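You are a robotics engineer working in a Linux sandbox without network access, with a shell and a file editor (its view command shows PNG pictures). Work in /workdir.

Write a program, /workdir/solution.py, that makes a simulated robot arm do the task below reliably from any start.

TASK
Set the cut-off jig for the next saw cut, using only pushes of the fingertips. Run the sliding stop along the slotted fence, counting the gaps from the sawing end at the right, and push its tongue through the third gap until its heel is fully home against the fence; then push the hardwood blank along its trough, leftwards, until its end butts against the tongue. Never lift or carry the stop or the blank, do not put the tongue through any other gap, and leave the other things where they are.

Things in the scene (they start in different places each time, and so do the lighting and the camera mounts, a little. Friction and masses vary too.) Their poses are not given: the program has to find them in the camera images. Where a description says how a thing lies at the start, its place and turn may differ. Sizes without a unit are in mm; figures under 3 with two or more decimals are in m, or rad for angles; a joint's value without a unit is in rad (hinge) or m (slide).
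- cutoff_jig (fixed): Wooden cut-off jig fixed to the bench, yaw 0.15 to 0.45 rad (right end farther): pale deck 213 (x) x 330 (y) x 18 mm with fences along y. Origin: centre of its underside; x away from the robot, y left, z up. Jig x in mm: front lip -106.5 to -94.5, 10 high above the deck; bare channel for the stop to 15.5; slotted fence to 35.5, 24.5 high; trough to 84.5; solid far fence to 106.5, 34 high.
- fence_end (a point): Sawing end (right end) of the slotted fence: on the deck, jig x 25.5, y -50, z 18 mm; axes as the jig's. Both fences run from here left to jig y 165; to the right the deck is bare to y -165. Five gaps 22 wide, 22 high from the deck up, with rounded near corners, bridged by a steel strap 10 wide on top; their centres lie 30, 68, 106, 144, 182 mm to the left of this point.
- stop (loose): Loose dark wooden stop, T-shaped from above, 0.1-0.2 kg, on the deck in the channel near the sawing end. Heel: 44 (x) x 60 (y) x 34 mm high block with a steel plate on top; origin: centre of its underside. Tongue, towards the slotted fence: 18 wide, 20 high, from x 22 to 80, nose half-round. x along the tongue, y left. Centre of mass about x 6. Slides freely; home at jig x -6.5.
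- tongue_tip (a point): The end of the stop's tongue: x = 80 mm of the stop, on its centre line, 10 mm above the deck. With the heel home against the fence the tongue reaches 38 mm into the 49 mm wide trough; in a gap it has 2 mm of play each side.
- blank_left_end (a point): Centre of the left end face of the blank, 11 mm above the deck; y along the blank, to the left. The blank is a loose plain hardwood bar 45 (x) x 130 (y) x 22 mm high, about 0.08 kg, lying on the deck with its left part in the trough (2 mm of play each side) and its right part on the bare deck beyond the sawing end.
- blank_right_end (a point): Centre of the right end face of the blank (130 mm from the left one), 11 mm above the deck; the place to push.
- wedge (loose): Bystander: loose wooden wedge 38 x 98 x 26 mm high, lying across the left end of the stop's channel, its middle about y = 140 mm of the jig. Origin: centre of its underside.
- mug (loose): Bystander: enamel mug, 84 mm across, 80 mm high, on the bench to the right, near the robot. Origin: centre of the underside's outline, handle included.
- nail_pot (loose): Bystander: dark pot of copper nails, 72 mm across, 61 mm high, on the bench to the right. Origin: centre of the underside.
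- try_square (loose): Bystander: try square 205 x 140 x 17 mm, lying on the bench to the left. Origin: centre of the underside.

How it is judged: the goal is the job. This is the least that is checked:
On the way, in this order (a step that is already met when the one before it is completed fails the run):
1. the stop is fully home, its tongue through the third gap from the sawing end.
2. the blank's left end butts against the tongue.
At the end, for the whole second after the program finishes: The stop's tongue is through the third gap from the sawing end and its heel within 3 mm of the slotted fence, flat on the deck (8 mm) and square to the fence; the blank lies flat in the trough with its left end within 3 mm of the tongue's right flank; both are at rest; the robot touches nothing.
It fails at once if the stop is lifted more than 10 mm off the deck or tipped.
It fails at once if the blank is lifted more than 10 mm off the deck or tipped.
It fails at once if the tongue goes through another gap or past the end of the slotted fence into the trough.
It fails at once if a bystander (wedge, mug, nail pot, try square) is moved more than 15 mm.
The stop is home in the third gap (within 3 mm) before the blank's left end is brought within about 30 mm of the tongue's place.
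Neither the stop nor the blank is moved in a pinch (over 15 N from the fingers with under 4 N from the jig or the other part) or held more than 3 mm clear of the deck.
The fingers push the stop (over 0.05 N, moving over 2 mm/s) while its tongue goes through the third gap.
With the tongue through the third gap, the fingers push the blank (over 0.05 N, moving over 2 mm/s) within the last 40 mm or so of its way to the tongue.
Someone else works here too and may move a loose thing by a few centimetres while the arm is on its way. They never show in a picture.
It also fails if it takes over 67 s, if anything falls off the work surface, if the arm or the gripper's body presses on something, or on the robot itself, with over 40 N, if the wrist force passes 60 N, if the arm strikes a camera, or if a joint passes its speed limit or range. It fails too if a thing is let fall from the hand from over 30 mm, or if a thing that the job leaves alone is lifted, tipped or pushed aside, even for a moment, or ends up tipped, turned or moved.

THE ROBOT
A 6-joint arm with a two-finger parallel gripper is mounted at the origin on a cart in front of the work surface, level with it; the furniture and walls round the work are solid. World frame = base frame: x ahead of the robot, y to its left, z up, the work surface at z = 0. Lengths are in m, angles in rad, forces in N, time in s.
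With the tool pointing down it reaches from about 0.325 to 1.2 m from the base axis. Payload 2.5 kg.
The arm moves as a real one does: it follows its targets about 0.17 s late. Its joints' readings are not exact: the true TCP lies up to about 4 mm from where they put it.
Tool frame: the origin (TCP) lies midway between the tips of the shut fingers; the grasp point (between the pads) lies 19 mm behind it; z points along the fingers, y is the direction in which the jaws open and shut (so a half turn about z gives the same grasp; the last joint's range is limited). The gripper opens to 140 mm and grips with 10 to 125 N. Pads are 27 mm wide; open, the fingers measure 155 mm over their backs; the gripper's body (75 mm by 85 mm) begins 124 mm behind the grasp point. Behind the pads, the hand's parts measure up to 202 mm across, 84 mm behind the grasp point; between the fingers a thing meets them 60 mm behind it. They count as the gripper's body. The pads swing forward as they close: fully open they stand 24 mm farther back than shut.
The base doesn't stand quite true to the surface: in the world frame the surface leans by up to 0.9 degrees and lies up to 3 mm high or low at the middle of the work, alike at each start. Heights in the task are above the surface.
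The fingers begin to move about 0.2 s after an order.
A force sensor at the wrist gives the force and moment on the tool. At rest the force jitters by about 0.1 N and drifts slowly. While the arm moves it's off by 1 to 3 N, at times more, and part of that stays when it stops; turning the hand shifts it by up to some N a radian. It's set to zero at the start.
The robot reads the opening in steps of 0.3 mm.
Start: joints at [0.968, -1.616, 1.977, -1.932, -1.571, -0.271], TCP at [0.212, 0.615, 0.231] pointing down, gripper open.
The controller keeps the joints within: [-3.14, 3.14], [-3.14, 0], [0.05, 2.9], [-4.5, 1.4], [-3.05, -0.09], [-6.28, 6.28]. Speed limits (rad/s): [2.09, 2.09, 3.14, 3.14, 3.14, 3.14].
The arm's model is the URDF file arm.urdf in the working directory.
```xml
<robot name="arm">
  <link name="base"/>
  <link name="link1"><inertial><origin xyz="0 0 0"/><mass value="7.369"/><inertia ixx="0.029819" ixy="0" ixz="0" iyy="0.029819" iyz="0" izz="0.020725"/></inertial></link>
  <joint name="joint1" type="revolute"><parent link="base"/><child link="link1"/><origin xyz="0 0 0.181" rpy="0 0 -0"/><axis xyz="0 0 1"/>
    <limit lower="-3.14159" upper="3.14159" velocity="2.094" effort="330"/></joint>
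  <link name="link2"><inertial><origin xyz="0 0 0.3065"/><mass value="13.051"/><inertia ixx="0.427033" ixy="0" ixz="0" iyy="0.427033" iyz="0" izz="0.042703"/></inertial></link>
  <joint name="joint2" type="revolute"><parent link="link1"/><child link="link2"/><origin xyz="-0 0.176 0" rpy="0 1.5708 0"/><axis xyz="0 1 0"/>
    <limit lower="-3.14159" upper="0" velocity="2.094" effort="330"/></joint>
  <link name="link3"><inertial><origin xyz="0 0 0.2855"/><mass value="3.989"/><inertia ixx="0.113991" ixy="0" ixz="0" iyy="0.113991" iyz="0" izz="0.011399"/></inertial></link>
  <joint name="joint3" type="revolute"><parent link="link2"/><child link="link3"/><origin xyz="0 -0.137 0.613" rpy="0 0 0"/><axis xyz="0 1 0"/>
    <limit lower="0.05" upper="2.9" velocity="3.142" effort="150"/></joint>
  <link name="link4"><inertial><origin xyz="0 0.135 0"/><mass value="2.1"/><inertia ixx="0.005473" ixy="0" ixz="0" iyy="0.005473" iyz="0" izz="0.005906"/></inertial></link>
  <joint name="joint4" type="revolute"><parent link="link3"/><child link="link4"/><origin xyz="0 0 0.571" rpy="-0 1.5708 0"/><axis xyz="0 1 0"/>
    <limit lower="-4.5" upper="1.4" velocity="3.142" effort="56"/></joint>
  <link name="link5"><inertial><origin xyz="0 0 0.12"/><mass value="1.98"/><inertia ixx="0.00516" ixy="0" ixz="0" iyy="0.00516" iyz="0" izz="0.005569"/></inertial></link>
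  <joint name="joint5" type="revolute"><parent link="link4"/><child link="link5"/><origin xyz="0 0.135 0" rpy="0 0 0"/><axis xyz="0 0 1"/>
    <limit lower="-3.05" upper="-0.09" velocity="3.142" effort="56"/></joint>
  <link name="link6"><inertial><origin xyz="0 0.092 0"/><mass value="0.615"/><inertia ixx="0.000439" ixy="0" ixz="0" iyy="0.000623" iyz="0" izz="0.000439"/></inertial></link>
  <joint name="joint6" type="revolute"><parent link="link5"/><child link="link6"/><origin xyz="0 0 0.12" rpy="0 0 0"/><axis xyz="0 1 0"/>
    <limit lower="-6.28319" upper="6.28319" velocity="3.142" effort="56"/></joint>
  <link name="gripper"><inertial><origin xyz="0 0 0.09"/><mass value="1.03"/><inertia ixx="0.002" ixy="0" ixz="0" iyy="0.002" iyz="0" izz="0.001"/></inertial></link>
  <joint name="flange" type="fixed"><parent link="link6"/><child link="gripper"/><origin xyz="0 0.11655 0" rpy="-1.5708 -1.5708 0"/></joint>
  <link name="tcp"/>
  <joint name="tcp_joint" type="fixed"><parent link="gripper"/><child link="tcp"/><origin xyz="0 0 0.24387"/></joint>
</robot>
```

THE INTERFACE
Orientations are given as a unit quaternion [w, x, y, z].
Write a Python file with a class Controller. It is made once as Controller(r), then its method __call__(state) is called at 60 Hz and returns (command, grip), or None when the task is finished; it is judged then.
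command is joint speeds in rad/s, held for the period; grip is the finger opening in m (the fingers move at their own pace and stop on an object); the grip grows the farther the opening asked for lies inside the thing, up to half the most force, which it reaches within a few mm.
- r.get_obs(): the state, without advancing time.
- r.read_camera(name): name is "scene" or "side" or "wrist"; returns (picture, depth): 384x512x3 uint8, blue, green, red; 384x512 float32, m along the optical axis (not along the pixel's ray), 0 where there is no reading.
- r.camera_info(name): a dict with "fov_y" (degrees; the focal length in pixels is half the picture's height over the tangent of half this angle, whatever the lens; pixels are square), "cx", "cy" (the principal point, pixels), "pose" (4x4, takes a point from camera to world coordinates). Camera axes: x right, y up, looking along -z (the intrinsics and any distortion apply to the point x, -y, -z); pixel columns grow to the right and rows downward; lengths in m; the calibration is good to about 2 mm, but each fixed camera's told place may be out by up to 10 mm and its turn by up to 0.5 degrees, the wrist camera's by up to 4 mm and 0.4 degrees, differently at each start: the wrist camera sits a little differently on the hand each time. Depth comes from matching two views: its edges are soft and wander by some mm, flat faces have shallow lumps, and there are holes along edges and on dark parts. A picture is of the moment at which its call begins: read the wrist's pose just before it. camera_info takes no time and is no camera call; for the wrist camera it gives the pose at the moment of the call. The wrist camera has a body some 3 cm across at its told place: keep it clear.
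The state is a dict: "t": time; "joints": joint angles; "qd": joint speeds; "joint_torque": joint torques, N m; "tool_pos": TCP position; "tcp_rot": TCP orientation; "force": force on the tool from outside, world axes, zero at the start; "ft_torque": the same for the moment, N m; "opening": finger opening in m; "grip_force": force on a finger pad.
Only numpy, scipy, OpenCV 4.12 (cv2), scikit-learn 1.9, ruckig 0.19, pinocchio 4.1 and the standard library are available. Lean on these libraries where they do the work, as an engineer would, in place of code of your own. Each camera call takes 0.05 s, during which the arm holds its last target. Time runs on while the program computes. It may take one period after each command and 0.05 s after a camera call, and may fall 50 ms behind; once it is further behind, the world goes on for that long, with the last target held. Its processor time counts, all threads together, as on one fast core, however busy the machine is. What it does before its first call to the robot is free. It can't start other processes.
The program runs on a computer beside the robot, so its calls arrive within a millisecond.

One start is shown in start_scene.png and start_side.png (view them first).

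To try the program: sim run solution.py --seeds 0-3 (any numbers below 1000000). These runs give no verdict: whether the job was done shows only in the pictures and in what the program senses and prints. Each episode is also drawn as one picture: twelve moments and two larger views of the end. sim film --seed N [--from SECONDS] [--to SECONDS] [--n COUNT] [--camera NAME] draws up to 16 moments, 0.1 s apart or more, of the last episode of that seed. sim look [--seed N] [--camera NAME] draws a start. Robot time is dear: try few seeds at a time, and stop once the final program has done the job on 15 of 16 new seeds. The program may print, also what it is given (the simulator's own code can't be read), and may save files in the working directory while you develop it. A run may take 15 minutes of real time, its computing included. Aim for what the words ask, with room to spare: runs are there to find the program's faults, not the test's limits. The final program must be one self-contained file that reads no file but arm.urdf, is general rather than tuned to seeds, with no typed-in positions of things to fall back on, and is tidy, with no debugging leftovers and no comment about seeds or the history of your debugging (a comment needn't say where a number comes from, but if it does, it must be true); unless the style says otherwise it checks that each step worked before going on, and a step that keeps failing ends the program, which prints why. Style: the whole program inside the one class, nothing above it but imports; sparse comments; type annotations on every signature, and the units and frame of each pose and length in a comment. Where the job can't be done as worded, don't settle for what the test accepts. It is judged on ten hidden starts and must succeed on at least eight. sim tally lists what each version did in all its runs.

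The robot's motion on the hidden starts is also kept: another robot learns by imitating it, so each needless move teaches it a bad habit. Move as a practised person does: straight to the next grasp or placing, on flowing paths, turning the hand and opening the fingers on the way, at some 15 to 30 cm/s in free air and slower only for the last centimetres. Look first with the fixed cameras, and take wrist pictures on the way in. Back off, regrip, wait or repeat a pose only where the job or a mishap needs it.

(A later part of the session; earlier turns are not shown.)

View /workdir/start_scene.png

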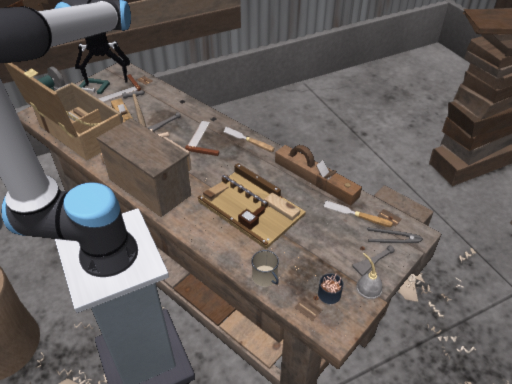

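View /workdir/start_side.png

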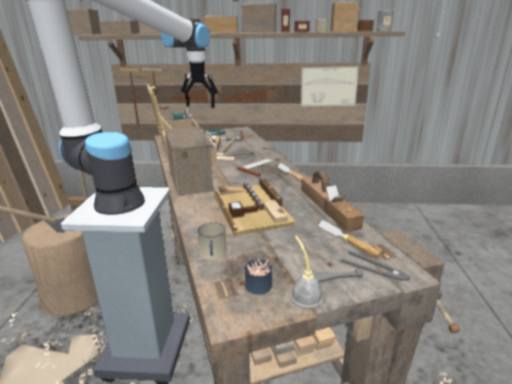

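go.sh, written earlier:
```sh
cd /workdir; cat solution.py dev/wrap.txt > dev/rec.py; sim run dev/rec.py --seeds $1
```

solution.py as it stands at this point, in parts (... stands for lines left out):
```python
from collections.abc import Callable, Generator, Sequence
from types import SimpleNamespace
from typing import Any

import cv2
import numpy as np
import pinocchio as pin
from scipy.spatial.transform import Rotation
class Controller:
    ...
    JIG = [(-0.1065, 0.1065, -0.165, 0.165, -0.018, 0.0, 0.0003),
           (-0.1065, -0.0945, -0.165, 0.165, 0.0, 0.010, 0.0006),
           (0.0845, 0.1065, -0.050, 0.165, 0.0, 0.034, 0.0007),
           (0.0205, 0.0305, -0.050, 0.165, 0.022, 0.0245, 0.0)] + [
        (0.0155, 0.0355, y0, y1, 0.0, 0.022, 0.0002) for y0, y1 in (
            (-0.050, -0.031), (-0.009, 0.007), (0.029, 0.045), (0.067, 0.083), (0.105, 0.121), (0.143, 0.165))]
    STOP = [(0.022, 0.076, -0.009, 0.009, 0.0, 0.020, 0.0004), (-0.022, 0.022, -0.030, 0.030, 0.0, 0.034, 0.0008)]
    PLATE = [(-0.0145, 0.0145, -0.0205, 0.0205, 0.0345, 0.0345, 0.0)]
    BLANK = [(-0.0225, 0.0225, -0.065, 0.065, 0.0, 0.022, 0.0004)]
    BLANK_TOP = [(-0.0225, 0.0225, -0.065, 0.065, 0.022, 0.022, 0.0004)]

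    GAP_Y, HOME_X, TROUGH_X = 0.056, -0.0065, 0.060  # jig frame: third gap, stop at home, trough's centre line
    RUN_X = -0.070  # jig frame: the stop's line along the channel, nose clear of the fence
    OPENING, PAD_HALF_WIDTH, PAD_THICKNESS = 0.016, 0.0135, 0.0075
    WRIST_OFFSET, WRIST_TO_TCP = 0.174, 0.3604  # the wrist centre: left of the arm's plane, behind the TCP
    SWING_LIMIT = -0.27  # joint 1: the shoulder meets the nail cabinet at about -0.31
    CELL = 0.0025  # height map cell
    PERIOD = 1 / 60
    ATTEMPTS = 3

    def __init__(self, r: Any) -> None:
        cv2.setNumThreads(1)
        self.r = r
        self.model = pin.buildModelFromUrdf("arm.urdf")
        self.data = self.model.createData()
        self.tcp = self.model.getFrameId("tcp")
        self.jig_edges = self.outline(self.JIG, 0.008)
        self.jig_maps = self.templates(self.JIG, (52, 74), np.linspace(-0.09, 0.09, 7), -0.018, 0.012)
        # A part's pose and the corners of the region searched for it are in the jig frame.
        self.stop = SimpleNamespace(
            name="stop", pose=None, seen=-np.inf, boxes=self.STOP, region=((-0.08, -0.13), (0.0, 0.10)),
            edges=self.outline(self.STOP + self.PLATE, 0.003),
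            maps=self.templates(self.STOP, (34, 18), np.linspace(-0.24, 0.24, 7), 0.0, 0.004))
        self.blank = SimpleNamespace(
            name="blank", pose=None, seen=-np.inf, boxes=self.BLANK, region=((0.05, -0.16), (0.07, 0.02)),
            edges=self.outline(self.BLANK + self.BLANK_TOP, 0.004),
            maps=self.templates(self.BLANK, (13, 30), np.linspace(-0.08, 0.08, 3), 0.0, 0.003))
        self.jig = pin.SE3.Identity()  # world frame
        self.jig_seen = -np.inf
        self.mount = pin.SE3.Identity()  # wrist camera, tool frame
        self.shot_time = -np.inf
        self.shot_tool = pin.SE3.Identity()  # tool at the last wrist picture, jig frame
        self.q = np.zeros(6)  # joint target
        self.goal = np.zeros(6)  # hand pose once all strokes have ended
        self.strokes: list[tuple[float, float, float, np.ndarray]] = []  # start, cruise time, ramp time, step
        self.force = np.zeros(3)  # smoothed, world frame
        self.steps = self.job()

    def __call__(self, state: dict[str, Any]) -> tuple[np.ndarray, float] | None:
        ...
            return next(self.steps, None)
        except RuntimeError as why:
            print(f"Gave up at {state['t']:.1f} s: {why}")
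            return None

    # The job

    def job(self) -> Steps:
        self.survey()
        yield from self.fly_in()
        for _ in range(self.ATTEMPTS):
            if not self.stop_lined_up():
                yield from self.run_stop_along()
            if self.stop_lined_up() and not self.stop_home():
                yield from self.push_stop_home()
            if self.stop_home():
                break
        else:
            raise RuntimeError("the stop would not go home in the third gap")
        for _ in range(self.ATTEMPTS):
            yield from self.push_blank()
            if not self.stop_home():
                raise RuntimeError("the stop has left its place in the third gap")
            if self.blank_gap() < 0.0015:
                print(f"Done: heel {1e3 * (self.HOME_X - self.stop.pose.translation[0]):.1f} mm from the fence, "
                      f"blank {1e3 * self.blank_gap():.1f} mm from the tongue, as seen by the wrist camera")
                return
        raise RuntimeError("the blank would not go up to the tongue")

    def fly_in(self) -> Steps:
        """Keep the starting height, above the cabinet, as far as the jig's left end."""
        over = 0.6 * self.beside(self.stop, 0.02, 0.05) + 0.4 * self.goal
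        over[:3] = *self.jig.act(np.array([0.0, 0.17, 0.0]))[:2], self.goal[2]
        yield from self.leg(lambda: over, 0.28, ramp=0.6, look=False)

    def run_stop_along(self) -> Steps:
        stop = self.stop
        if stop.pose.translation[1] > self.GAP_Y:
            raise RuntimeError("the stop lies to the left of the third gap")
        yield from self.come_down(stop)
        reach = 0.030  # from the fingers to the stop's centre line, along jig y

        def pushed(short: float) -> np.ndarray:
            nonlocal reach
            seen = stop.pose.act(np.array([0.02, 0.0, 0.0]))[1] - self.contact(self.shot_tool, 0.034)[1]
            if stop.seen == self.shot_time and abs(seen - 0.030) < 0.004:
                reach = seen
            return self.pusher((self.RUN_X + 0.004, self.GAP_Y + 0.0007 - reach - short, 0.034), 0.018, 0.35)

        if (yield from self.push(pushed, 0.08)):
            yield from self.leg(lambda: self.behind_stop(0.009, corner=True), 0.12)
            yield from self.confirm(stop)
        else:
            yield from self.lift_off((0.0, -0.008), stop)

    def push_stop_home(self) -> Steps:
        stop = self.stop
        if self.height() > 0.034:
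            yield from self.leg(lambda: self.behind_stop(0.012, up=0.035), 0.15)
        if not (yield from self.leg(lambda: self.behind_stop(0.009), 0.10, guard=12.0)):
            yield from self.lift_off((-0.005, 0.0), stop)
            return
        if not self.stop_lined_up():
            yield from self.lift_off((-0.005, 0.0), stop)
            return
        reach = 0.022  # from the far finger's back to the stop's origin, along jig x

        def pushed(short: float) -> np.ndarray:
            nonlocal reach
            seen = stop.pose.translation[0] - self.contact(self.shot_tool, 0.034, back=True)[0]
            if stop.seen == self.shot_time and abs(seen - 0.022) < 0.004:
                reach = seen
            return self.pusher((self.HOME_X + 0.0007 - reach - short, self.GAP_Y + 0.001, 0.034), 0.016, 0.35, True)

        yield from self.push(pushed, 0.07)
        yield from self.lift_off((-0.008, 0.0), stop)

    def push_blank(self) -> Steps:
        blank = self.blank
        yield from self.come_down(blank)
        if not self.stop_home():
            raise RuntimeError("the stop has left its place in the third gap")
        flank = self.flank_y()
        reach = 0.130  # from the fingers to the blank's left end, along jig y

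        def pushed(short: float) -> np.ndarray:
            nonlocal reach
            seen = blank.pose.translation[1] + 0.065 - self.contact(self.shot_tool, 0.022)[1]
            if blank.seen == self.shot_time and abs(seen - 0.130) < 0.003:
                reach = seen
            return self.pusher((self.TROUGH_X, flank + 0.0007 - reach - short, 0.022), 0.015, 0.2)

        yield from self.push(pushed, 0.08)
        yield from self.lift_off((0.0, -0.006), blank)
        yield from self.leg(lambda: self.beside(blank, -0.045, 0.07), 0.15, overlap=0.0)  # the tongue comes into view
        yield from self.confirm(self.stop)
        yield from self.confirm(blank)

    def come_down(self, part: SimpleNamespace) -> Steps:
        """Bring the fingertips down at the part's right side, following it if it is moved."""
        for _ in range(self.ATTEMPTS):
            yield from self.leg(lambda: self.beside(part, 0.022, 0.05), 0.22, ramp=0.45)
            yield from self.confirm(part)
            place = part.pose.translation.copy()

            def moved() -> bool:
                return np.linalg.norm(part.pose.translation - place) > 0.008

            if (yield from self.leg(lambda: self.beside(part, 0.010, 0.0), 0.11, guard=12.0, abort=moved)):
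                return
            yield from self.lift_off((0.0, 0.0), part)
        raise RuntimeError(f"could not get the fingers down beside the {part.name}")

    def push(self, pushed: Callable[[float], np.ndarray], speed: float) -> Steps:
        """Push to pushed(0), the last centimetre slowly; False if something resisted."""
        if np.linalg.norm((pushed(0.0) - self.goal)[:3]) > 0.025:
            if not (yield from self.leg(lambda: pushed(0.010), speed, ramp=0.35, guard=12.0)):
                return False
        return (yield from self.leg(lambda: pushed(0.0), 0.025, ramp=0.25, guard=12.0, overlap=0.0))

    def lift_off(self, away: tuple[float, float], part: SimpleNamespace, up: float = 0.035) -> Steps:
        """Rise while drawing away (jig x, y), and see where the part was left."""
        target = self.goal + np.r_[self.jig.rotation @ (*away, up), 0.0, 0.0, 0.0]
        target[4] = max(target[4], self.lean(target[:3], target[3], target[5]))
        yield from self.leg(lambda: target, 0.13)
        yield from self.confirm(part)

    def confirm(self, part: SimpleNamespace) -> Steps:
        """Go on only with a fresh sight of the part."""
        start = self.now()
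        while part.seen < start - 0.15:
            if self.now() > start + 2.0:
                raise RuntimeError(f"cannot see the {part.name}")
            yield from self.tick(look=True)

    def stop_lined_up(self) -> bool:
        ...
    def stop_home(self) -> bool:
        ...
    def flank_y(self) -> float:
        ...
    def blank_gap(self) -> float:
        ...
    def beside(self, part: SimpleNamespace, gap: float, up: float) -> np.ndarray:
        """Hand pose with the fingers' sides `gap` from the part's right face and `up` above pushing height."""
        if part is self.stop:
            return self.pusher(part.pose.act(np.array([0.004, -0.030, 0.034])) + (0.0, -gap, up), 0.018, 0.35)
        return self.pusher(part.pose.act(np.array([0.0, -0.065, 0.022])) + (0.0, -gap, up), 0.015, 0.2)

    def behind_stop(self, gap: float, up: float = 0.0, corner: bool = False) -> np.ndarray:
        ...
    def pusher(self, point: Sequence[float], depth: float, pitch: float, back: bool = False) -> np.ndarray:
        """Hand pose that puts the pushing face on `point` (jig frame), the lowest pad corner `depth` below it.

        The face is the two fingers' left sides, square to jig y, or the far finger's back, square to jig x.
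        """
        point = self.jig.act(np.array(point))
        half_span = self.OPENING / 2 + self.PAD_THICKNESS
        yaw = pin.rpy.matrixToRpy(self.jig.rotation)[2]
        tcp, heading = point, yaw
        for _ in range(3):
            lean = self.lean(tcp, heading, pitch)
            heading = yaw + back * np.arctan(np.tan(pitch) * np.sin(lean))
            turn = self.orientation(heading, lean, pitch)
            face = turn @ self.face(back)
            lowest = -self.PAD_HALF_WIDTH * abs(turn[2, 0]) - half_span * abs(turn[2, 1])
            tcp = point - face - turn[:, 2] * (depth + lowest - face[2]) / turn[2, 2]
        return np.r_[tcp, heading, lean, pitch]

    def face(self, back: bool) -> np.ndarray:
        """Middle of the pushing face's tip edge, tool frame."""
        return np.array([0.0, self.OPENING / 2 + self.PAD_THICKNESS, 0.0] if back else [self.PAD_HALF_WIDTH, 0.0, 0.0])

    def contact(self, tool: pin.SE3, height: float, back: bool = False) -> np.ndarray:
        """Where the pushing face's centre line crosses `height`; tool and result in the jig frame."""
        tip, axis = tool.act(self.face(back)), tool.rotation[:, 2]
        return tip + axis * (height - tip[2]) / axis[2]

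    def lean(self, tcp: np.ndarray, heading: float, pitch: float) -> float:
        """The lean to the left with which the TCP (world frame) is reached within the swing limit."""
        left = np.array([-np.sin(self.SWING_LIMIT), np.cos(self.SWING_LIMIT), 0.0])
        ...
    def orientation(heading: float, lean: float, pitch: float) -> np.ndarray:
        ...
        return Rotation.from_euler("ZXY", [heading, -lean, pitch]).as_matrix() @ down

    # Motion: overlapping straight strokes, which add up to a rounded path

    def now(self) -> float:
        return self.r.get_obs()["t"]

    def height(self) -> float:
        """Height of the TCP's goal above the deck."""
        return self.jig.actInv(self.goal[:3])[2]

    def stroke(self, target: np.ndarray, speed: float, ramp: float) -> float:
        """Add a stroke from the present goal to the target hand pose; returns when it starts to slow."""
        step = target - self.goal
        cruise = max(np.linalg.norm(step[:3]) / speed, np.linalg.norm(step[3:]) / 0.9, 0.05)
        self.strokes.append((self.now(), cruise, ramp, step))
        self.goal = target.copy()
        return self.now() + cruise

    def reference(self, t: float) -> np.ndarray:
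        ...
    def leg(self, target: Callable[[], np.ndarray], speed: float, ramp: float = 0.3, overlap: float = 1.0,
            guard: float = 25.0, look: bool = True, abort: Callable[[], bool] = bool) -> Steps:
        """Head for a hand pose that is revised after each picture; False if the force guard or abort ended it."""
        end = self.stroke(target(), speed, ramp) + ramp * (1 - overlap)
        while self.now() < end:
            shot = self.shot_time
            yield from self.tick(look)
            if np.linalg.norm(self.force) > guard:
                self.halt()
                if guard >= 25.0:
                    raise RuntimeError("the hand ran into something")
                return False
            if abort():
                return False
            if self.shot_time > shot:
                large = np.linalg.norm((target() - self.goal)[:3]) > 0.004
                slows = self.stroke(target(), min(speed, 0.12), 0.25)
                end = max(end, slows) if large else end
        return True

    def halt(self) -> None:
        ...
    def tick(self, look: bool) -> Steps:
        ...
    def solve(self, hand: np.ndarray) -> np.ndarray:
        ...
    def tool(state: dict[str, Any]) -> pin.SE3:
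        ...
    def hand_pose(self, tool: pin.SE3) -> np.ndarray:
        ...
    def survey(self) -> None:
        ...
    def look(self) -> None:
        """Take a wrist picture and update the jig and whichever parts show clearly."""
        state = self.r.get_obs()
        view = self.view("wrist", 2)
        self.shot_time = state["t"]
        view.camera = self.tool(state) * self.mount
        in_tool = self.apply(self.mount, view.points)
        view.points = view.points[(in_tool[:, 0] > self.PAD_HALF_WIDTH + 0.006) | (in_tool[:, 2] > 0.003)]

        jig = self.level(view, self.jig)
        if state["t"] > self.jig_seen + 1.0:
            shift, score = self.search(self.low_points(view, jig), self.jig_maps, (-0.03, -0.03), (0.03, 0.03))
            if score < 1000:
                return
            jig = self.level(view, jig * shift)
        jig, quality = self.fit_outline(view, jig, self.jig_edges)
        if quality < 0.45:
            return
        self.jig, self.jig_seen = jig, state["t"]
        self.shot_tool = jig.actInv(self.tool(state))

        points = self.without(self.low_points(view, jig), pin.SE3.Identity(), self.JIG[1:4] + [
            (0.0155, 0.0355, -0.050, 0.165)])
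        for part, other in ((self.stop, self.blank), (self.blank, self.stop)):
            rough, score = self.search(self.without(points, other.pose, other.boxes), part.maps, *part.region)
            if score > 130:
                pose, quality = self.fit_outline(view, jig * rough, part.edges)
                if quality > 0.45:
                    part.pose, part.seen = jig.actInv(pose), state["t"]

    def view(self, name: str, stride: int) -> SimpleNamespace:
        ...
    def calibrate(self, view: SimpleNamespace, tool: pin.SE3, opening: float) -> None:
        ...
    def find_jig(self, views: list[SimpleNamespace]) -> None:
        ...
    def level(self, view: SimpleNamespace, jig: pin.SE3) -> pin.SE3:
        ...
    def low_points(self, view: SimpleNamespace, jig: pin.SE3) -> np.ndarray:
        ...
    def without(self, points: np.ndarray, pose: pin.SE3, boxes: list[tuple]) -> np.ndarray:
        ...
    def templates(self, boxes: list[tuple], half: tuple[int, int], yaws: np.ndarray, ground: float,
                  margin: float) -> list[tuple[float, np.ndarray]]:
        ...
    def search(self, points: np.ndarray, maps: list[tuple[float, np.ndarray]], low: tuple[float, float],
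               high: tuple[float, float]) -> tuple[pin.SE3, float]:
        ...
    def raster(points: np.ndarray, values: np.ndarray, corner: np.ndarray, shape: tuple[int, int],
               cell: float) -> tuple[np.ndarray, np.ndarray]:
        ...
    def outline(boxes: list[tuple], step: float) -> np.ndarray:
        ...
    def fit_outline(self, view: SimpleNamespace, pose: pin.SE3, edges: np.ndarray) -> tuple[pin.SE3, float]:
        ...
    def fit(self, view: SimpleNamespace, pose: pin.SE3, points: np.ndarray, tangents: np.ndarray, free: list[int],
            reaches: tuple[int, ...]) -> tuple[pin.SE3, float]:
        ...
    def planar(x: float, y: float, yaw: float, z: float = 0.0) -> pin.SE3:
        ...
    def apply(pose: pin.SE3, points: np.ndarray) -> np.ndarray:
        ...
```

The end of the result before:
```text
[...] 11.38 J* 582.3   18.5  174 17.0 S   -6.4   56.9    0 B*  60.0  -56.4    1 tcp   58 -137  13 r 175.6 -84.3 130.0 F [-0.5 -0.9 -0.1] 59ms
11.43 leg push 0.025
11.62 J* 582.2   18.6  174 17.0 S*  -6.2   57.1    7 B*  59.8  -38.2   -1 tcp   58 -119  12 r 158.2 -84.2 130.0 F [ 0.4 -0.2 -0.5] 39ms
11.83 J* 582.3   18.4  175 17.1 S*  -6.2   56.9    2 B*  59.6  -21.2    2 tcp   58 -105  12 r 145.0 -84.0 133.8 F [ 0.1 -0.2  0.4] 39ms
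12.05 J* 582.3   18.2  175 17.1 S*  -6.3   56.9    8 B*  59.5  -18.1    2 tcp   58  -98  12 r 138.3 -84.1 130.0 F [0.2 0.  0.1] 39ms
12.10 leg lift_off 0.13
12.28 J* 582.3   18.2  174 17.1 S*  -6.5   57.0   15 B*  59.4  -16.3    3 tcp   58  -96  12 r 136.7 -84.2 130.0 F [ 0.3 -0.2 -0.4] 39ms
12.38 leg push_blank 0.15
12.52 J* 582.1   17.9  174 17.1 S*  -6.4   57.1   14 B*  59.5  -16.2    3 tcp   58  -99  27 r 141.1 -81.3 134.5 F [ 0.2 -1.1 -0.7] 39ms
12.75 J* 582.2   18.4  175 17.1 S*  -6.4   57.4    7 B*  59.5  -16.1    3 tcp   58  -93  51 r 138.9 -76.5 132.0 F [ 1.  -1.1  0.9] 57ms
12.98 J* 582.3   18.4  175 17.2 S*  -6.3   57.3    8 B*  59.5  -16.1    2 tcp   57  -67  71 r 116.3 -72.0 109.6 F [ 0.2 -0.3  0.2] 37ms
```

```bash
cd /workdir; cat > dev/replay.py <<'E'
import sys,pickle,glob;sys.path.insert(0,'.')
from solution import *
class R:
    def get_obs(s):return s.P[s.i][1]
    def camera_info(s,n):return s.P[s.i][2][0]
    def read_camera(s,n):s.i+=1;return s.P[s.i-1][2][1:]
def load(name):
    r=R();r.P=sum((pickle.load(open(f,'rb'))[0] for f in sorted(glob.glob(f'dev/r_{name}.*.pkl'))),[]);r.i=0;return r
if __name__=='__main__':
    r=load(sys.argv[1]);c=Controller(r);c.survey();sc=[];ims=[];t0,t1=map(float,sys.argv[2:4])
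    o=c.search;c.search=lambda *a:(lambda r:(sc.append((round(r[1]),*(r[0].translation[:2]*1e3).round().tolist())),r)[1])(o(*a))
    o2=c.fit;c.fit=lambda *a:(lambda r:(sc.append(float(round(r[1],2))),r)[1])(o2(*a))
    while r.P[r.i][0]=='wrist':
        sc.clear();c.look();print(round(c.shot_time,2),sc)
        if t0<c.shot_time<t1:ims.append(r.P[r.i-1][2][1])
    ims=(ims+[ims[0]*0]*9)[:9];cv2.imwrite('dev/a.png',np.vstack([np.hstack(ims[i:i+3]) for i in(0,3,6)]))
E
python3 dev/replay.py 582_537 7 9.2
```

View /workdir/dev/a.png

View /workdir/pics/film_18_1.png

```text
2.13 [(411, 0.0, -20.0)]
2.37 [(638, 0.0, -20.0)]
2.6 [(202, 0.0, -20.0)]
2.83 [(988, 0.0, -20.0)]
3.07 [(1759, 0.0, -20.0), 0.89, (152, -70.0, -27.0), 1.0, (178, 60.0, -65.0), 0.93]
3.3 [0.86, (235, -68.0, -27.0), 0.98, (472, 60.0, -65.0), 0.97]
3.53 [0.84, (464, -68.0, -27.0), 1.0, (861, 60.0, -65.0), 0.79]
3.77 [0.8, (543, -68.0, -27.0), 0.97, (975, 60.0, -65.0), 0.95]
4.0 [0.8, (551, -68.0, -30.0), 0.97, (715, 60.0, -65.0), 0.95]
4.23 [0.86, (546, -70.0, -30.0), 0.96, (574, 60.0, -65.0), 0.93]
4.47 [0.89, (568, -68.0, -30.0), 0.95, (465, 60.0, -65.0), 0.96]
4.7 [0.9, (579, -70.0, -15.0), 0.97, (341, 60.0, -65.0), 0.94]
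4.93 [0.91, (578, -70.0, 0.0), 0.97, (222, 60.0, -65.0), 0.97]
5.17 [0.86, (568, -70.0, 22.0), 0.96, (68, 60.0, -65.0)]
5.4 [0.86, (579, -70.0, 40.0), 0.96, (21, 60.0, -55.0)]
5.63 [0.88, (568, -70.0, 52.0), 0.96, (23, 60.0, -42.0)]
5.87 [0.88, (558, -70.0, 55.0), 0.96, (22, 60.0, -38.0)]
6.1 [0.87, (573, -70.0, 57.0), 0.95, (23, 60.0, -38.0)]
6.33 [0.78, (590, -70.0, 57.0), 0.94, (19, 58.0, -38.0)]
6.57 [0.76, (564, -70.0, 57.0), 0.86, (8, 70.0, -40.0)]
6.8 [0.8, (530, -70.0, 57.0), 0.9, (8, 50.0, -27.0)]
7.03 [0.8, (326, -70.0, 57.0), 0.92, (10, 50.0, -5.0)]
7.27 [0.82, (109, -70.0, 57.0), (9, 50.0, 13.0)]
7.5 [0.84, (109, -62.0, 57.0), (18, 50.0, 15.0)]
7.73 [0.89, (106, -48.0, 57.0), (21, 68.0, 15.0)]
7.97 [0.91, (107, -30.0, 57.0), (21, 65.0, 13.0)]
8.2 [0.89, (106, -15.0, 57.0), (22, 65.0, 13.0)]
8.42 [0.93, (102, -8.0, 57.0), (21, 70.0, 13.0)]
8.65 [0.93, (96, -8.0, 57.0), (21, 70.0, 13.0)]
8.88 [0.91, (107, -8.0, 57.0), (7, 50.0, -65.0)]
9.12 [0.87, (309, -8.0, 57.0), 0.86, (36, 60.0, -65.0)]
9.33 [0.87, (397, -8.0, 57.0), 0.84, (45, 58.0, -65.0)]
9.55 [0.91, (468, -8.0, 57.0), 0.87, (102, 60.0, -65.0)]
9.78 [0.9, (514, -8.0, 57.0), 0.94, (302, 60.0, -65.0), 0.75]
10.02 [0.9, (508, -8.0, 57.0), 0.94, (576, 60.0, -65.0), 0.97]
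10.25 [0.94, (488, -8.0, 57.0), 0.9, (921, 60.0, -65.0), 0.93]
10.48 [0.95, (89, -8.0, 57.0), (972, 60.0, -65.0), 0.83]
10.72 [0.91, (30, -50.0, 45.0), (985, 60.0, -65.0), 0.88]
10.93 [0.82, (29, -40.0, 40.0), (954, 60.0, -65.0), 0.92]
11.15 [0.88, (30, -48.0, 47.0), (987, 60.0, -65.0), 0.85]
11.38 [0.88, (30, -60.0, 65.0), (966, 60.0, -55.0), 0.88]
11.62 [0.89, (133, -8.0, 57.0), 0.86, (963, 60.0, -35.0), 0.84]
11.83 [0.85, (270, -8.0, 57.0), 0.83, (948, 60.0, -22.0), 0.68]
12.05 [0.88, (296, -8.0, 57.0), 0.87, (918, 60.0, -15.0), 0.88]
12.28 [0.89, (329, -8.0, 57.0), 0.87, (917, 60.0, -15.0), 0.9]
12.52 [0.85, (346, -8.0, 57.0), 0.93, (929, 60.0, -15.0), 0.89]
12.75 [0.86, (427, -8.0, 57.0), 0.92, (930, 60.0, -15.0), 0.89]
12.98 [0.86, (455, -8.0, 57.0), 0.94, (893, 60.0, -17.0), 0.9]
```

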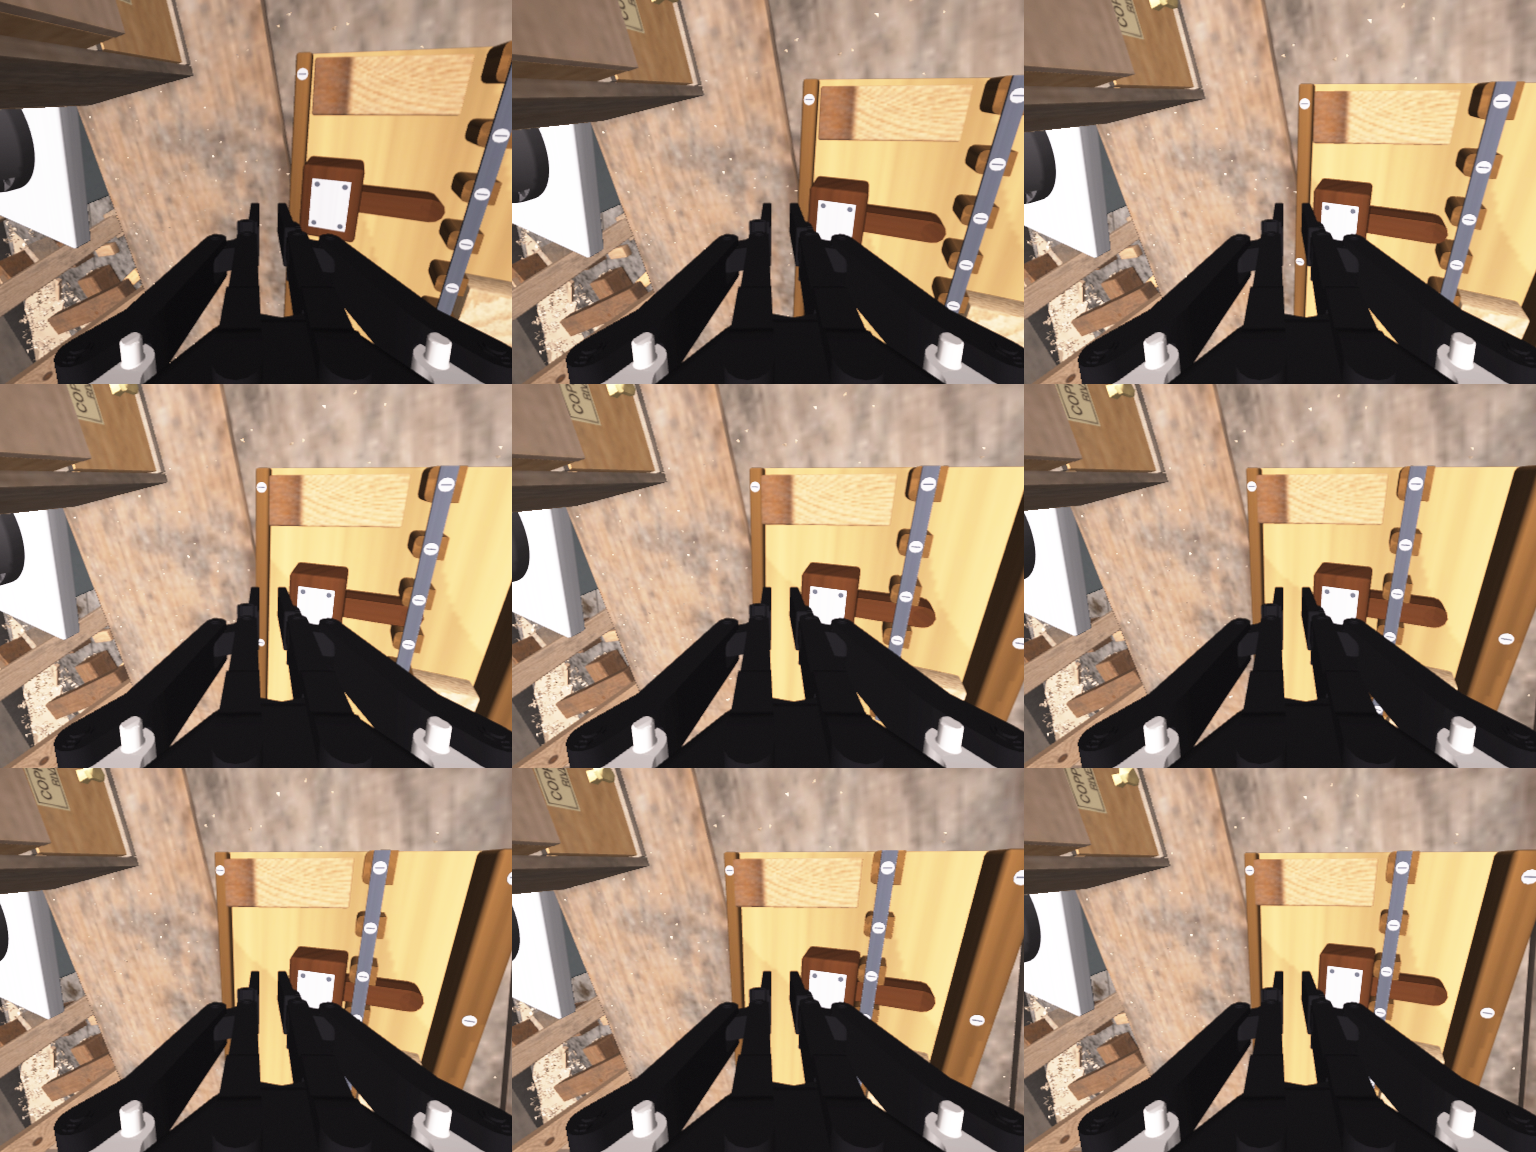

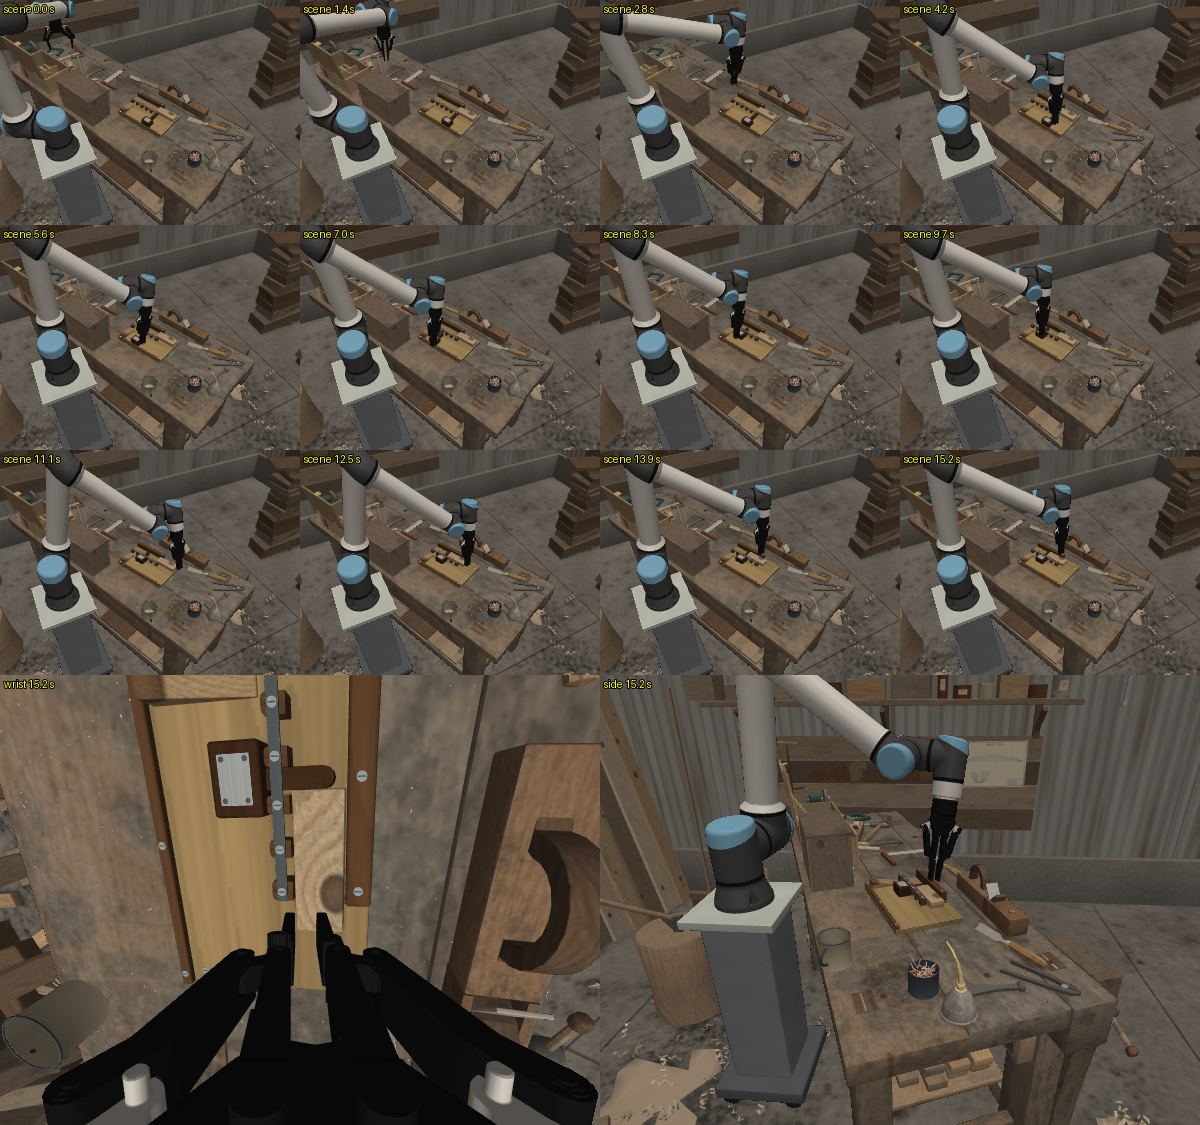

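```bash
cd /workdir; python3 - <<'E'
s=open('solution.py').read()
a=s.index("    def job(self)");b=s.index("    def confirm(self")
s=s[:a]+'''    def job(self) -> Steps:
        """Do whichever step the last pictures call for, until none is left."""
        self.survey()
        yield from self.fly_in()
        tries = Counter()
        while True:
            if not self.stop_lined_up():
                step, trouble = self.run_stop_along, "the stop would not line up with the third gap"
            elif not self.stop_home():
                step, trouble = self.push_stop_home, "the stop would not go home"
            elif self.blank_gap() > 0.0015:
                step, trouble = self.push_blank, "the blank would not go up to the tongue"
            else:
                break
            tries[trouble] += 1
            if tries[trouble] > self.ATTEMPTS:
                raise RuntimeError(trouble)
            yield from step()
        print(f"Done: heel {1e3 * (self.HOME_X - self.stop.pose.translation[0]):.1f} mm from the fence, "
              f"blank {1e3 * self.blank_gap():.1f} mm from the tongue, as seen by the wrist camera")

    def fly_in(self) -> Steps:
        """Keep the starting height, above the cabinet, as far as the jig's left end."""
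        over = 0.6 * self.beside(self.stop, 0.02, 0.05) + 0.4 * self.goal
        over[:3] = *self.jig.act(np.array([0.0, 0.17, 0.0]))[:2], self.goal[2]
        yield from self.leg(lambda: over, 0.28, ramp=0.6, look=False)

    def run_stop_along(self) -> Steps:
        stop = self.stop
        if stop.pose.translation[1] > self.GAP_Y:
            raise RuntimeError("the stop lies to the left of the third gap")
        yield from self.come_down(stop)

        def end(short: float) -> np.ndarray:
            return self.pusher(stop, (self.RUN_X + 0.004, self.GAP_Y - 0.030 - short, 0.034))

        def slack() -> float:
            return stop.pose.act(np.array([0.02, -0.030, 0.0]))[1] - self.contact(0.034)[1]

        if (yield from self.push(stop, end, slack)):
            yield from self.leg(lambda: self.behind_stop(0.010, corner=True), 0.15)
            yield from self.confirm(stop)
        else:
            yield from self.lift_off(stop, (0.0, -0.008))

    def push_stop_home(self) -> Steps:
        stop = self.stop
        if self.jig.actInv(self.goal[:3])[2] > 0.034:
            yield from self.leg(lambda: self.behind_stop(0.012, up=0.035), 0.18)

        def end(short: float) -> np.ndarray:
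            return self.pusher(stop, (self.HOME_X - 0.022 - short, self.GAP_Y + 0.001, 0.034), back=True)

        def slack() -> float:
            return stop.pose.translation[0] - 0.022 - self.contact(0.034, back=True)[0]

        if (yield from self.leg(lambda: self.behind_stop(0.010), 0.13, guarded=True)) and self.stop_lined_up():
            yield from self.push(stop, end, slack)
        yield from self.lift_off(stop, (-0.008, 0.0))

    def push_blank(self) -> Steps:
        blank, flanks = self.blank, {}
        yield from self.come_down(blank)
        if not self.stop_home():
            yield from self.lift_off(blank, (0.0, 0.0))
            return

        def end(short: float) -> np.ndarray:
            flanks[self.stop.seen] = self.flank_y()
            return self.pusher(blank, (self.TROUGH_X, np.median(list(flanks.values())) - 0.130 - short, 0.022))

        def slack() -> float:
            return blank.pose.translation[1] - 0.065 - self.contact(0.022)[1]

        yield from self.push(blank, end, slack)
        yield from self.lift_off(blank, (0.0, -0.006))
        yield from self.leg(lambda: self.beside(blank, -0.045, 0.07), 0.16, overlap=0.0)  # brings the tongue into view
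        yield from self.confirm(self.stop)
        yield from self.confirm(blank)

    def come_down(self, part: SimpleNamespace) -> Steps:
        """Bring the fingertips down at the part's right side, following it if it is moved."""
        for _ in range(self.ATTEMPTS):
            yield from self.leg(lambda: self.beside(part, 0.022, 0.05), 0.22, ramp=0.45)
            yield from self.confirm(part)
            place = part.pose.translation[1]

            def moved() -> bool:
                return part.pose.translation[1] < place - 0.008

            if (yield from self.leg(lambda: self.beside(part, 0.010, 0.0), 0.13, guarded=True, abort=moved)):
                return
            yield from self.lift_off(part, (0.0, 0.0))
        raise RuntimeError(f"could not get the fingers down beside the {part.name}")

    def push(self, part: SimpleNamespace, end: Callable[[float], np.ndarray], slack: Callable[[], float]) -> Steps:
        """Push the part to its place, the last centimetre slowly; False if something resisted.

        end(short) is the hand pose that far short of the place; slack() is the gap seen between fingers and part.
        """
        slacks = [0.0, 0.0]

        def target(short: float) -> np.ndarray:
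            if part.seen == self.shot_time and abs(slack()) < 0.003:
                slacks.append(slack())
            return end(short + np.median(slacks) - self.SEATING)

        if np.linalg.norm((end(0.0) - self.goal)[:3]) > 0.025:
            if not (yield from self.leg(lambda: target(0.010), 0.08, ramp=0.35, guarded=True)):
                return False
        return (yield from self.leg(lambda: target(0.0), 0.025, ramp=0.25, overlap=0.0, guarded=True))

    def lift_off(self, part: SimpleNamespace, away: tuple[float, float]) -> Steps:
        """Rise clear of the jig while drawing away (jig x, y), and see where the part was left."""
        target = self.goal + np.r_[self.jig.rotation @ (*away, 0.036), 0.0, 0.0, 0.0]
        target[4] = max(target[4], self.lean(target[:3], target[3], target[5]))
        yield from self.leg(lambda: target, 0.15)
        yield from self.confirm(part)

'''+s[b:]
s=s.replace("from collections.abc","from collections import Counter\nfrom collections.abc")
a=s.index("        if part is self.stop:\n");b=s.index("        half_span =")
s=s[:a]+'''        return self.pusher(part, part.pose.act(np.array(part.edge)) + (0.0, -gap, up))

    def behind_stop(self, gap: float, up: float = 0.0, corner: bool = False) -> np.ndarray:
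        """Hand pose with the far finger `gap` behind the heel: at its middle, or outside its right corner."""
        point = self.stop.pose.act(np.array([-0.022 - gap, -0.055 if corner else 0.0, 0.034 + up]))
        return self.pusher(self.stop, point, back=True)

    def pusher(self, part: SimpleNamespace, point: Sequence[float], back: bool = False) -> np.ndarray:
        """Hand pose for the part that puts the pushing face on `point` (jig frame).

        The face is the two fingers' left sides, square to jig y, or the far finger's back, square to jig x.
        """
        point, pitch = self.jig.act(np.array(point)), part.pitch
'''+s[b:]
s=s.replace("(depth + lowest - face[2])","(part.depth + lowest - face[2])")
s=s.replace('''    def contact(self, tool: pin.SE3, height: float, back: bool = False) -> np.ndarray:
        """Where the pushing face's centre line crosses `height`; tool and result in the jig frame."""
        tip, axis = tool.act(self.face(back)), tool.rotation[:, 2]''','''    def contact(self, height: float, back: bool = False) -> np.ndarray:
        """Where the pushing face's centre line crossed `height` at the last picture, jig frame."""
        tip, axis = self.shot_tool.act(self.face(back)), self.shot_tool.rotation[:, 2]''')
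s=s.replace('''        # A part's pose and the corners of the region searched for it are in the jig frame.
''','''        # pose, region (corners of the search): jig frame. edge: where it is pushed leftwards, its own frame.
        # depth: how far the fingers reach below its top. pitch: the hand's lean away from the robot.
''')
s=s.replace('''(0.0, 0.10)),
''','''(0.0, 0.10)),
            edge=(0.004, -0.030, 0.034), depth=0.017, pitch=0.35,
''').replace('''(0.07, 0.02)),
''','''(0.07, 0.02)),
            edge=(0.0, -0.065, 0.022), depth=0.015, pitch=0.2,
''')
a=s.index("    def height(self)");b=s.index("    def stroke(");s=s[:a]+s[b:]
a=s.index("            guard: float = 25.0");b=s.index("    def halt(")
s=s[:a]+'''            guarded: bool = False, look: bool = True, abort: Callable[[], bool] = lambda: False) -> Steps:
        """Head for a hand pose that is revised after each picture; False if a force or `abort` ended it.

        Returns early, so that the next leg blends with the last `overlap` of the slowing down.
        """
        end = self.stroke(target(), speed, ramp) + ramp * (1 - overlap)
        while self.now() < end:
            shot = self.shot_time
            yield from self.tick(look)
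            if guarded and np.linalg.norm(self.force) > self.FORCE_LIMIT:
                self.halt()
                return False
            if abort():
                return False
            if self.shot_time > shot:
                revised = target()
                large = np.linalg.norm((revised - self.goal)[:3]) > 0.004
                slows = self.stroke(revised, min(speed, 0.12), 0.25)
                end = max(end, slows) if large else end
        return True

'''+s[b:]
s=s.replace('''        in_tool = self.apply(self.mount, view.points)
        view.points = view.points[(in_tool[:, 0] > self.PAD_HALF_WIDTH + 0.006) | (in_tool[:, 2] > 0.003)]
''','''        x, y, z = self.apply(self.mount, view.points).T
        fingers = (abs(x) < 0.02) & (z < 0.003) & (abs(y) < 0.02 + 1.5 * np.maximum(-z - 0.035, 0.0))
        view.points = view.points[~fingers]
''')
s=s.replace('''    CELL = 0.0025''','''    SEATING = 0.0007  # each push ends this far past the part's place
    FORCE_LIMIT = 12.0
    CELL = 0.0025''')
open('solution.py','w').write(s)
s=open('dev/wrap.txt').read().replace("s.contact(s.shot_tool,","s.contact(");open('dev/wrap.txt','w').write(s)
E
python3 dev/replay.py 582_537 7 9.2 | sed -n 20,32p; rm dev/r_*; sh dev/go.sh 4-8 | grep -v drawn
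cat > dev/sum.py <<'E'
import glob,sys,re
for f in sorted(glob.glob('dev/r_*.txt')):
    L=open(f).read().split('\n');print(f,L[0][:70]);last={}
    for l in L[1:]:
        if 'leg' in l or not l or 'False' in l: continue
        for k in 'SB':
            m=re.search(k+r'\*\s*(\S+)\s+(\S+)\s+(\S+)',l)
            if m:
                y=float(m[2]);r=[float(x) for x in re.search(r' r\s+(\S+)\s+(\S+)\s+(\S+)',l).groups()]
                touch=abs(r[0]-30)<2 or abs(r[1]-22)<2 if k=='S' else abs(r[2]-130)<2
                if k not in last: print('  first',k,l[:110])
                elif abs(y-last[k])>2.5 and not touch: print('  JUMP',k,last[k],l[:130])
                last[k]=y
    print('  last   ',L[-2][:110])
E
python3 dev/sum.py
```

```text
6.57 [0.76, (559, -70.0, 57.0), 0.87, (356, 58.0, -65.0), 0.89]
6.8 [0.8, (538, -70.0, 57.0), 0.9, (279, 53.0, -65.0), 0.88]
7.03 [0.8, (535, -70.0, 57.0), 0.9, (200, 53.0, -65.0), 0.86]
7.27 [0.82, (433, -70.0, 57.0), 0.89, (121, 55.0, -65.0)]
7.5 [0.83, (427, -62.0, 57.0), 0.87, (93, 60.0, -65.0)]
7.73 [0.89, (380, -45.0, 57.0), 0.81, (58, 60.0, -65.0)]
7.97 [0.92, (338, -30.0, 57.0), 0.84, (27, 60.0, -65.0)]
8.2 [0.9, (344, -15.0, 57.0), 0.84, (16, 60.0, -65.0)]
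8.42 [0.93, (353, -8.0, 57.0), 0.83, (13, 60.0, -65.0)]
8.65 [0.93, (337, -5.0, 57.0), 0.81, (11, 50.0, -60.0)]
8.88 [0.92, (385, -8.0, 57.0), 0.83, (15, 53.0, -65.0)]
9.12 [0.87, (471, -8.0, 57.0), 0.86, (55, 60.0, -65.0)]
9.33 [0.87, (471, -8.0, 57.0), 0.85, (59, 60.0, -65.0)]
seed 4: ran (16.42 s, 0.05 s of it while the program computed)
  peaks (forces smoothed over 0.04 s; joint_speed as a share of its limit): {'wrist_N': 3.97, 'joint_speed': 0.25}
  printed:
    Done: heel -0.2 mm from the fence, blank -0.4 mm from the tongue, as seen by the wrist camera
    547_397 legs 22 failed 2 minq1 -0.27
seed 5: ran (13.53 s)
  peaks (forces smoothed over 0.04 s; joint_speed as a share of its limit): {'wrist_N': 1.83, 'joint_speed': 0.23}
  printed:
    Done: heel -0.1 mm from the fence, blank 0.4 mm from the tongue, as seen by the wrist camera
    552_482 legs 16 failed 0 minq1 -0.27
seed 6: ran (13.7 s, 0.07 s of it while the program computed)
  peaks (forces smoothed over 0.04 s; joint_speed as a share of its limit): {'wrist_N': 5.94, 'joint_speed': 0.26}
  printed:
    Gave up at 12.2 s: could not get the fingers down beside the blank
    507_437 legs 19 failed 3 minq1 -0.27
seed 7: ran (13.45 s)
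  peaks (forces smoothed over 0.04 s; joint_speed as a share of its limit): {'wrist_N': 5.7, 'joint_speed': 0.24}
  printed:
    Done: heel 0.0 mm from the fence, blank 0.5 mm from the tongue, as seen by the wrist camera
    577_572 legs 16 failed 0 minq1 -0.264
seed 8: ran (14.07 s)
  peaks (forces smoothed over 0.04 s; joint_speed as a share of its limit): {'wrist_N': 3.33, 'joint_speed': 0.31}
  printed:
    Done: heel -0.0 mm from the fence, blank -0.3 mm from the tongue, as seen by the wrist camera
    482_427 legs 16 failed 0 minq1 -0.27
5 run
dev/r_482_427.txt 0.15 survey  482.5  -72.5  338 |  -70.0  -37.0    0 |   60.0  -64.0   
  first B  2.67 J* 476.9  -72.3  389 21.8 S  -70.0  -37.0    0 B*  59.1  -72.3    2 tcp    6  158 200 r -151.3 -33.1 -11
  first S  3.13 J* 475.8  -71.8  387 21.0 S* -68.6  -45.0   -0 B*  59.4  -72.0   -6 tcp  -18   57 163 r -51.0 -15.2  -6.
  JUMP B -73.6 10.08 J* 474.9  -70.2  385 19.4 S   -6.2   56.3    0 B*  59.1  -78.5    2 tcp   47 -162  63 r 222.9 -61.1 162.2 F [ 1.5 -0.5  1.3]
  JUMP B -76.5 10.53 J* 474.3  -69.5  386 19.3 S   -6.2   56.3    0 B*  59.2  -73.4   -6 tcp   56 -171  21 r 200.1 -81.3 144.7 F [ 0.9  0.4 -0.5]
  last    12.58 J* 474.7  -70.2  386 19.8 S*  -6.5   56.5    4 B*  59.7  -17.0   -0 tcp   57  -68  75 r 123.4 -71.1 118.
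dev/r_507_437.txt 0.15 survey  507.5  -62.5  225 |  -70.0  -31.0    0 |   60.0  -88.0   
  first S  2.92 J* 504.1  -82.0  257 18.3 S* -69.1  -34.3   -5 B*  60.8  -89.9    7 tcp  -10  109 183 r -94.7 -22.7 -80.
  first B  2.92 J* 504.1  -82.0  257 18.3 S* -69.1  -34.3   -5 B*  60.8  -89.9    7 tcp  -10  109 183 r -94.7 -22.7 -80.
  JUMP B -90.1 10.33 J* 503.9  -79.9  258 17.3 S   -6.6   57.8   -1 B*  61.2 -103.1    3 tcp   55 -192  55 r 251.8 -71.7 167.9 F [-0.6 -1.2 -0.4]
  JUMP B -103.1 10.55 J* 504.1  -79.7  256 17.3 S   -6.6   57.8   -1 B*  60.9  -89.9    7 tcp   58 -191  31 r 226.7 -80.8 155.7 F [ 0.1  0.4 -1.4]
  JUMP B -90.1 11.02 J* 503.9  -79.9  258 17.4 S   -6.6   57.8   -1 B*  61.2  -96.8    4 tcp   58 -192  58 r 254.5 -73.8 176.8 F [-1.  -0.2  0.7]
  JUMP B -96.8 11.25 J* 504.0  -79.8  257 17.4 S   -6.6   57.8   -1 B*  61.2 -102.7    5 tcp   58 -196  53 r 253.4 -75.0 170.1 F [-0.4 -0.8  0.4]
  JUMP B -102.7 11.48 J* 504.1  -79.5  256 17.4 S   -6.6   57.8   -1 B*  60.9  -90.0    6 tcp   58 -196  28 r 228.8 -81.6 158.2 F [-1.  -0.2 -0.7]
  JUMP B -90.1 11.93 J* 503.9  -79.6  256 17.3 S   -6.6   57.8   -1 B*  61.3 -103.3    5 tcp   58 -196  54 r 254.4 -75.0 170.5 F [-0.5 -0.7  1. ]
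  JUMP B -103.3 12.15 J* 504.2  -79.6  256 17.3 S   -6.6   57.8   -1 B*  61.0  -90.1    7 tcp   58 -193  41 r 238.8 -78.2 167.8 F [-0.7 -0.5  0.4]
  last    12.15 J* 504.2  -79.6  256 17.3 S   -6.6   57.8   -1 B*  61.0  -90.1    7 tcp   58 -193  41 r 238.8 -78.2 167.
dev/r_547_397.txt 0.20 survey  547.5 -102.5  150 |  -70.0  -40.0    0 |   60.0  -64.0   
  first B  2.95 J* 554.3 -109.9  171 18.9 S  -70.0  -40.0    0 B*  61.0  -70.7   -8 tcp  -13  166 203 r -149.0 -16.8 -10
  first S  3.42 J* 554.3 -109.4  171 18.5 S* -69.9  -47.2  -16 B*  61.2  -71.6   -3 tcp  -25   58 163 r -42.4 -10.7   5.
  JUMP B -70.7 10.37 J* 553.6 -108.0  171 18.0 S   -6.5   57.5    4 B*  61.3  -75.3    3 tcp   48 -161  68 r 231.9 -60.2 175.8 F [ 0.6  0.3 -0.9]
  JUMP B -75.3 10.58 J* 553.3 -107.9  173 18.0 S   -6.5   57.5    4 B*  61.3  -87.0   -4 tcp   56 -176  56 r 236.9 -72.1 170.1 F [ 0.5 -0.4 -0. ]
  JUMP B -87.0 10.80 J* 553.3 -107.7  173 18.1 S   -6.5   57.5    4 B*  61.4  -71.0   -4 tcp   57 -176  32 r 211.2 -80.4 160.3 F [ 0.4 -0.8 -0.8]
  JUMP B -70.9 11.27 J* 553.1 -107.9  173 18.0 S   -6.5   57.5    4 B*  61.5  -87.6   -3 tcp   58 -177  58 r 239.8 -73.1 172.4 F [0.3 0.3 1.4] 38
  JUMP B -86.7 11.73 J* 553.3 -107.8  173 18.0 S   -6.5   57.5    4 B*  61.4  -71.9   -4 tcp   57 -171  45 r 220.7 -76.3 168.5 F [ 0.6  0.8 -0.7]
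  JUMP B -71.9 11.97 J* 553.2 -107.8  173 18.1 S   -6.5   57.5    4 B*  61.4  -87.8   -4 tcp   57 -178  59 r 242.8 -72.5 175.5 F [ 0.1 -0.   1.9]
  JUMP B -90.0 12.40 J* 553.2 -107.9  174 17.9 S   -6.5   57.5    4 B*  61.4  -86.9   -5 tcp   58 -184  57 r 247.1 -72.8 181.3 F [ 0.7 -0.5  2. ]
  JUMP B -86.9 12.63 J* 553.3 -107.6  173 18.2 S   -6.5   57.5    4 B*  61.3  -83.2   -5 tcp   57 -188  31 r 220.2 -80.3 158.5 F [ 0.6  0.4 -0.1]
  JUMP B -83.2 12.87 J* 553.3 -107.4  172 18.1 S   -6.5   57.5    4 B*  61.4  -70.7   -3 tcp   57 -178  19 r 199.8 -83.5 149.6 F [ 0.7  0.4 -0.1]
  last    14.90 J* 553.4 -108.6  171 18.1 S*  -6.3   57.7   -1 B*  61.4  -15.9   -7 tcp   58  -69  75 r 130.5 -71.6 127.
dev/r_552_482.txt 0.15 survey  552.5  -17.5  188 |  -70.0  -34.0    0 |   60.0  -40.0   
  first B  2.87 J* 556.8  -20.0  233 20.4 S  -70.0  -34.0    0 B*  61.9  -49.6   30 tcp   -9  105 183 r -121.2 -34.2 -69
  first S  3.10 J* 556.7  -19.9  234 20.1 S* -70.1  -45.9  -25 B*  59.3  -50.1  -15 tcp  -21   58 160 r -87.0 -26.5 -23.
  last    12.08 J* 556.6  -19.5  233 19.2 S*  -6.4   56.5    7 B*  59.7  -17.6    0 tcp   58  -63  75 r 112.2 -71.9 105.
dev/r_577_572.txt 0.15 survey  577.5   72.5  150 |  -70.0  -19.0    0 |   60.0  -58.0   
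  first S  2.68 J* 584.4   61.5  215 16.2 S* -70.6  -21.8   23 B   60.0  -58.0    0 tcp  -16  119 182 r -148.4 -31.8 -11
  first B  2.92 J* 584.2   62.4  214 15.9 S* -76.2  -22.7   22 B*  62.5  -74.6   17 tcp  -30   74 158 r -103.3 -26.8 -89
  JUMP B -73.3 10.33 J* 583.2   63.8  213 14.8 S   -6.5   58.4    3 B*  61.1  -57.3    3 tcp   59 -142  12 r 184.0 -85.4 135.0 F [-0.3  0.3 -0.3]
  JUMP B -57.3 10.55 J* 583.2   63.6  212 15.0 S   -6.5   58.4    3 B*  60.8  -40.2    3 tcp   58 -125  12 r 166.4 -85.2 134.5 F [-0.3 -0.8  1.3]
  JUMP B -27.2 11.02 J* 583.2   63.7  211 15.2 S*  -6.5   58.3  -12 B*  60.1  -15.2    2 tcp   58  -98  12 r 140.0 -84.5 133.2 F [ 0.5  0.5 -0.1]
  last    11.93 J* 583.4   63.2  213 15.2 S*  -6.5   58.7    3 B*  60.1  -15.7    6 tcp   58  -67  71 r 117.5 -72.7 109.
```

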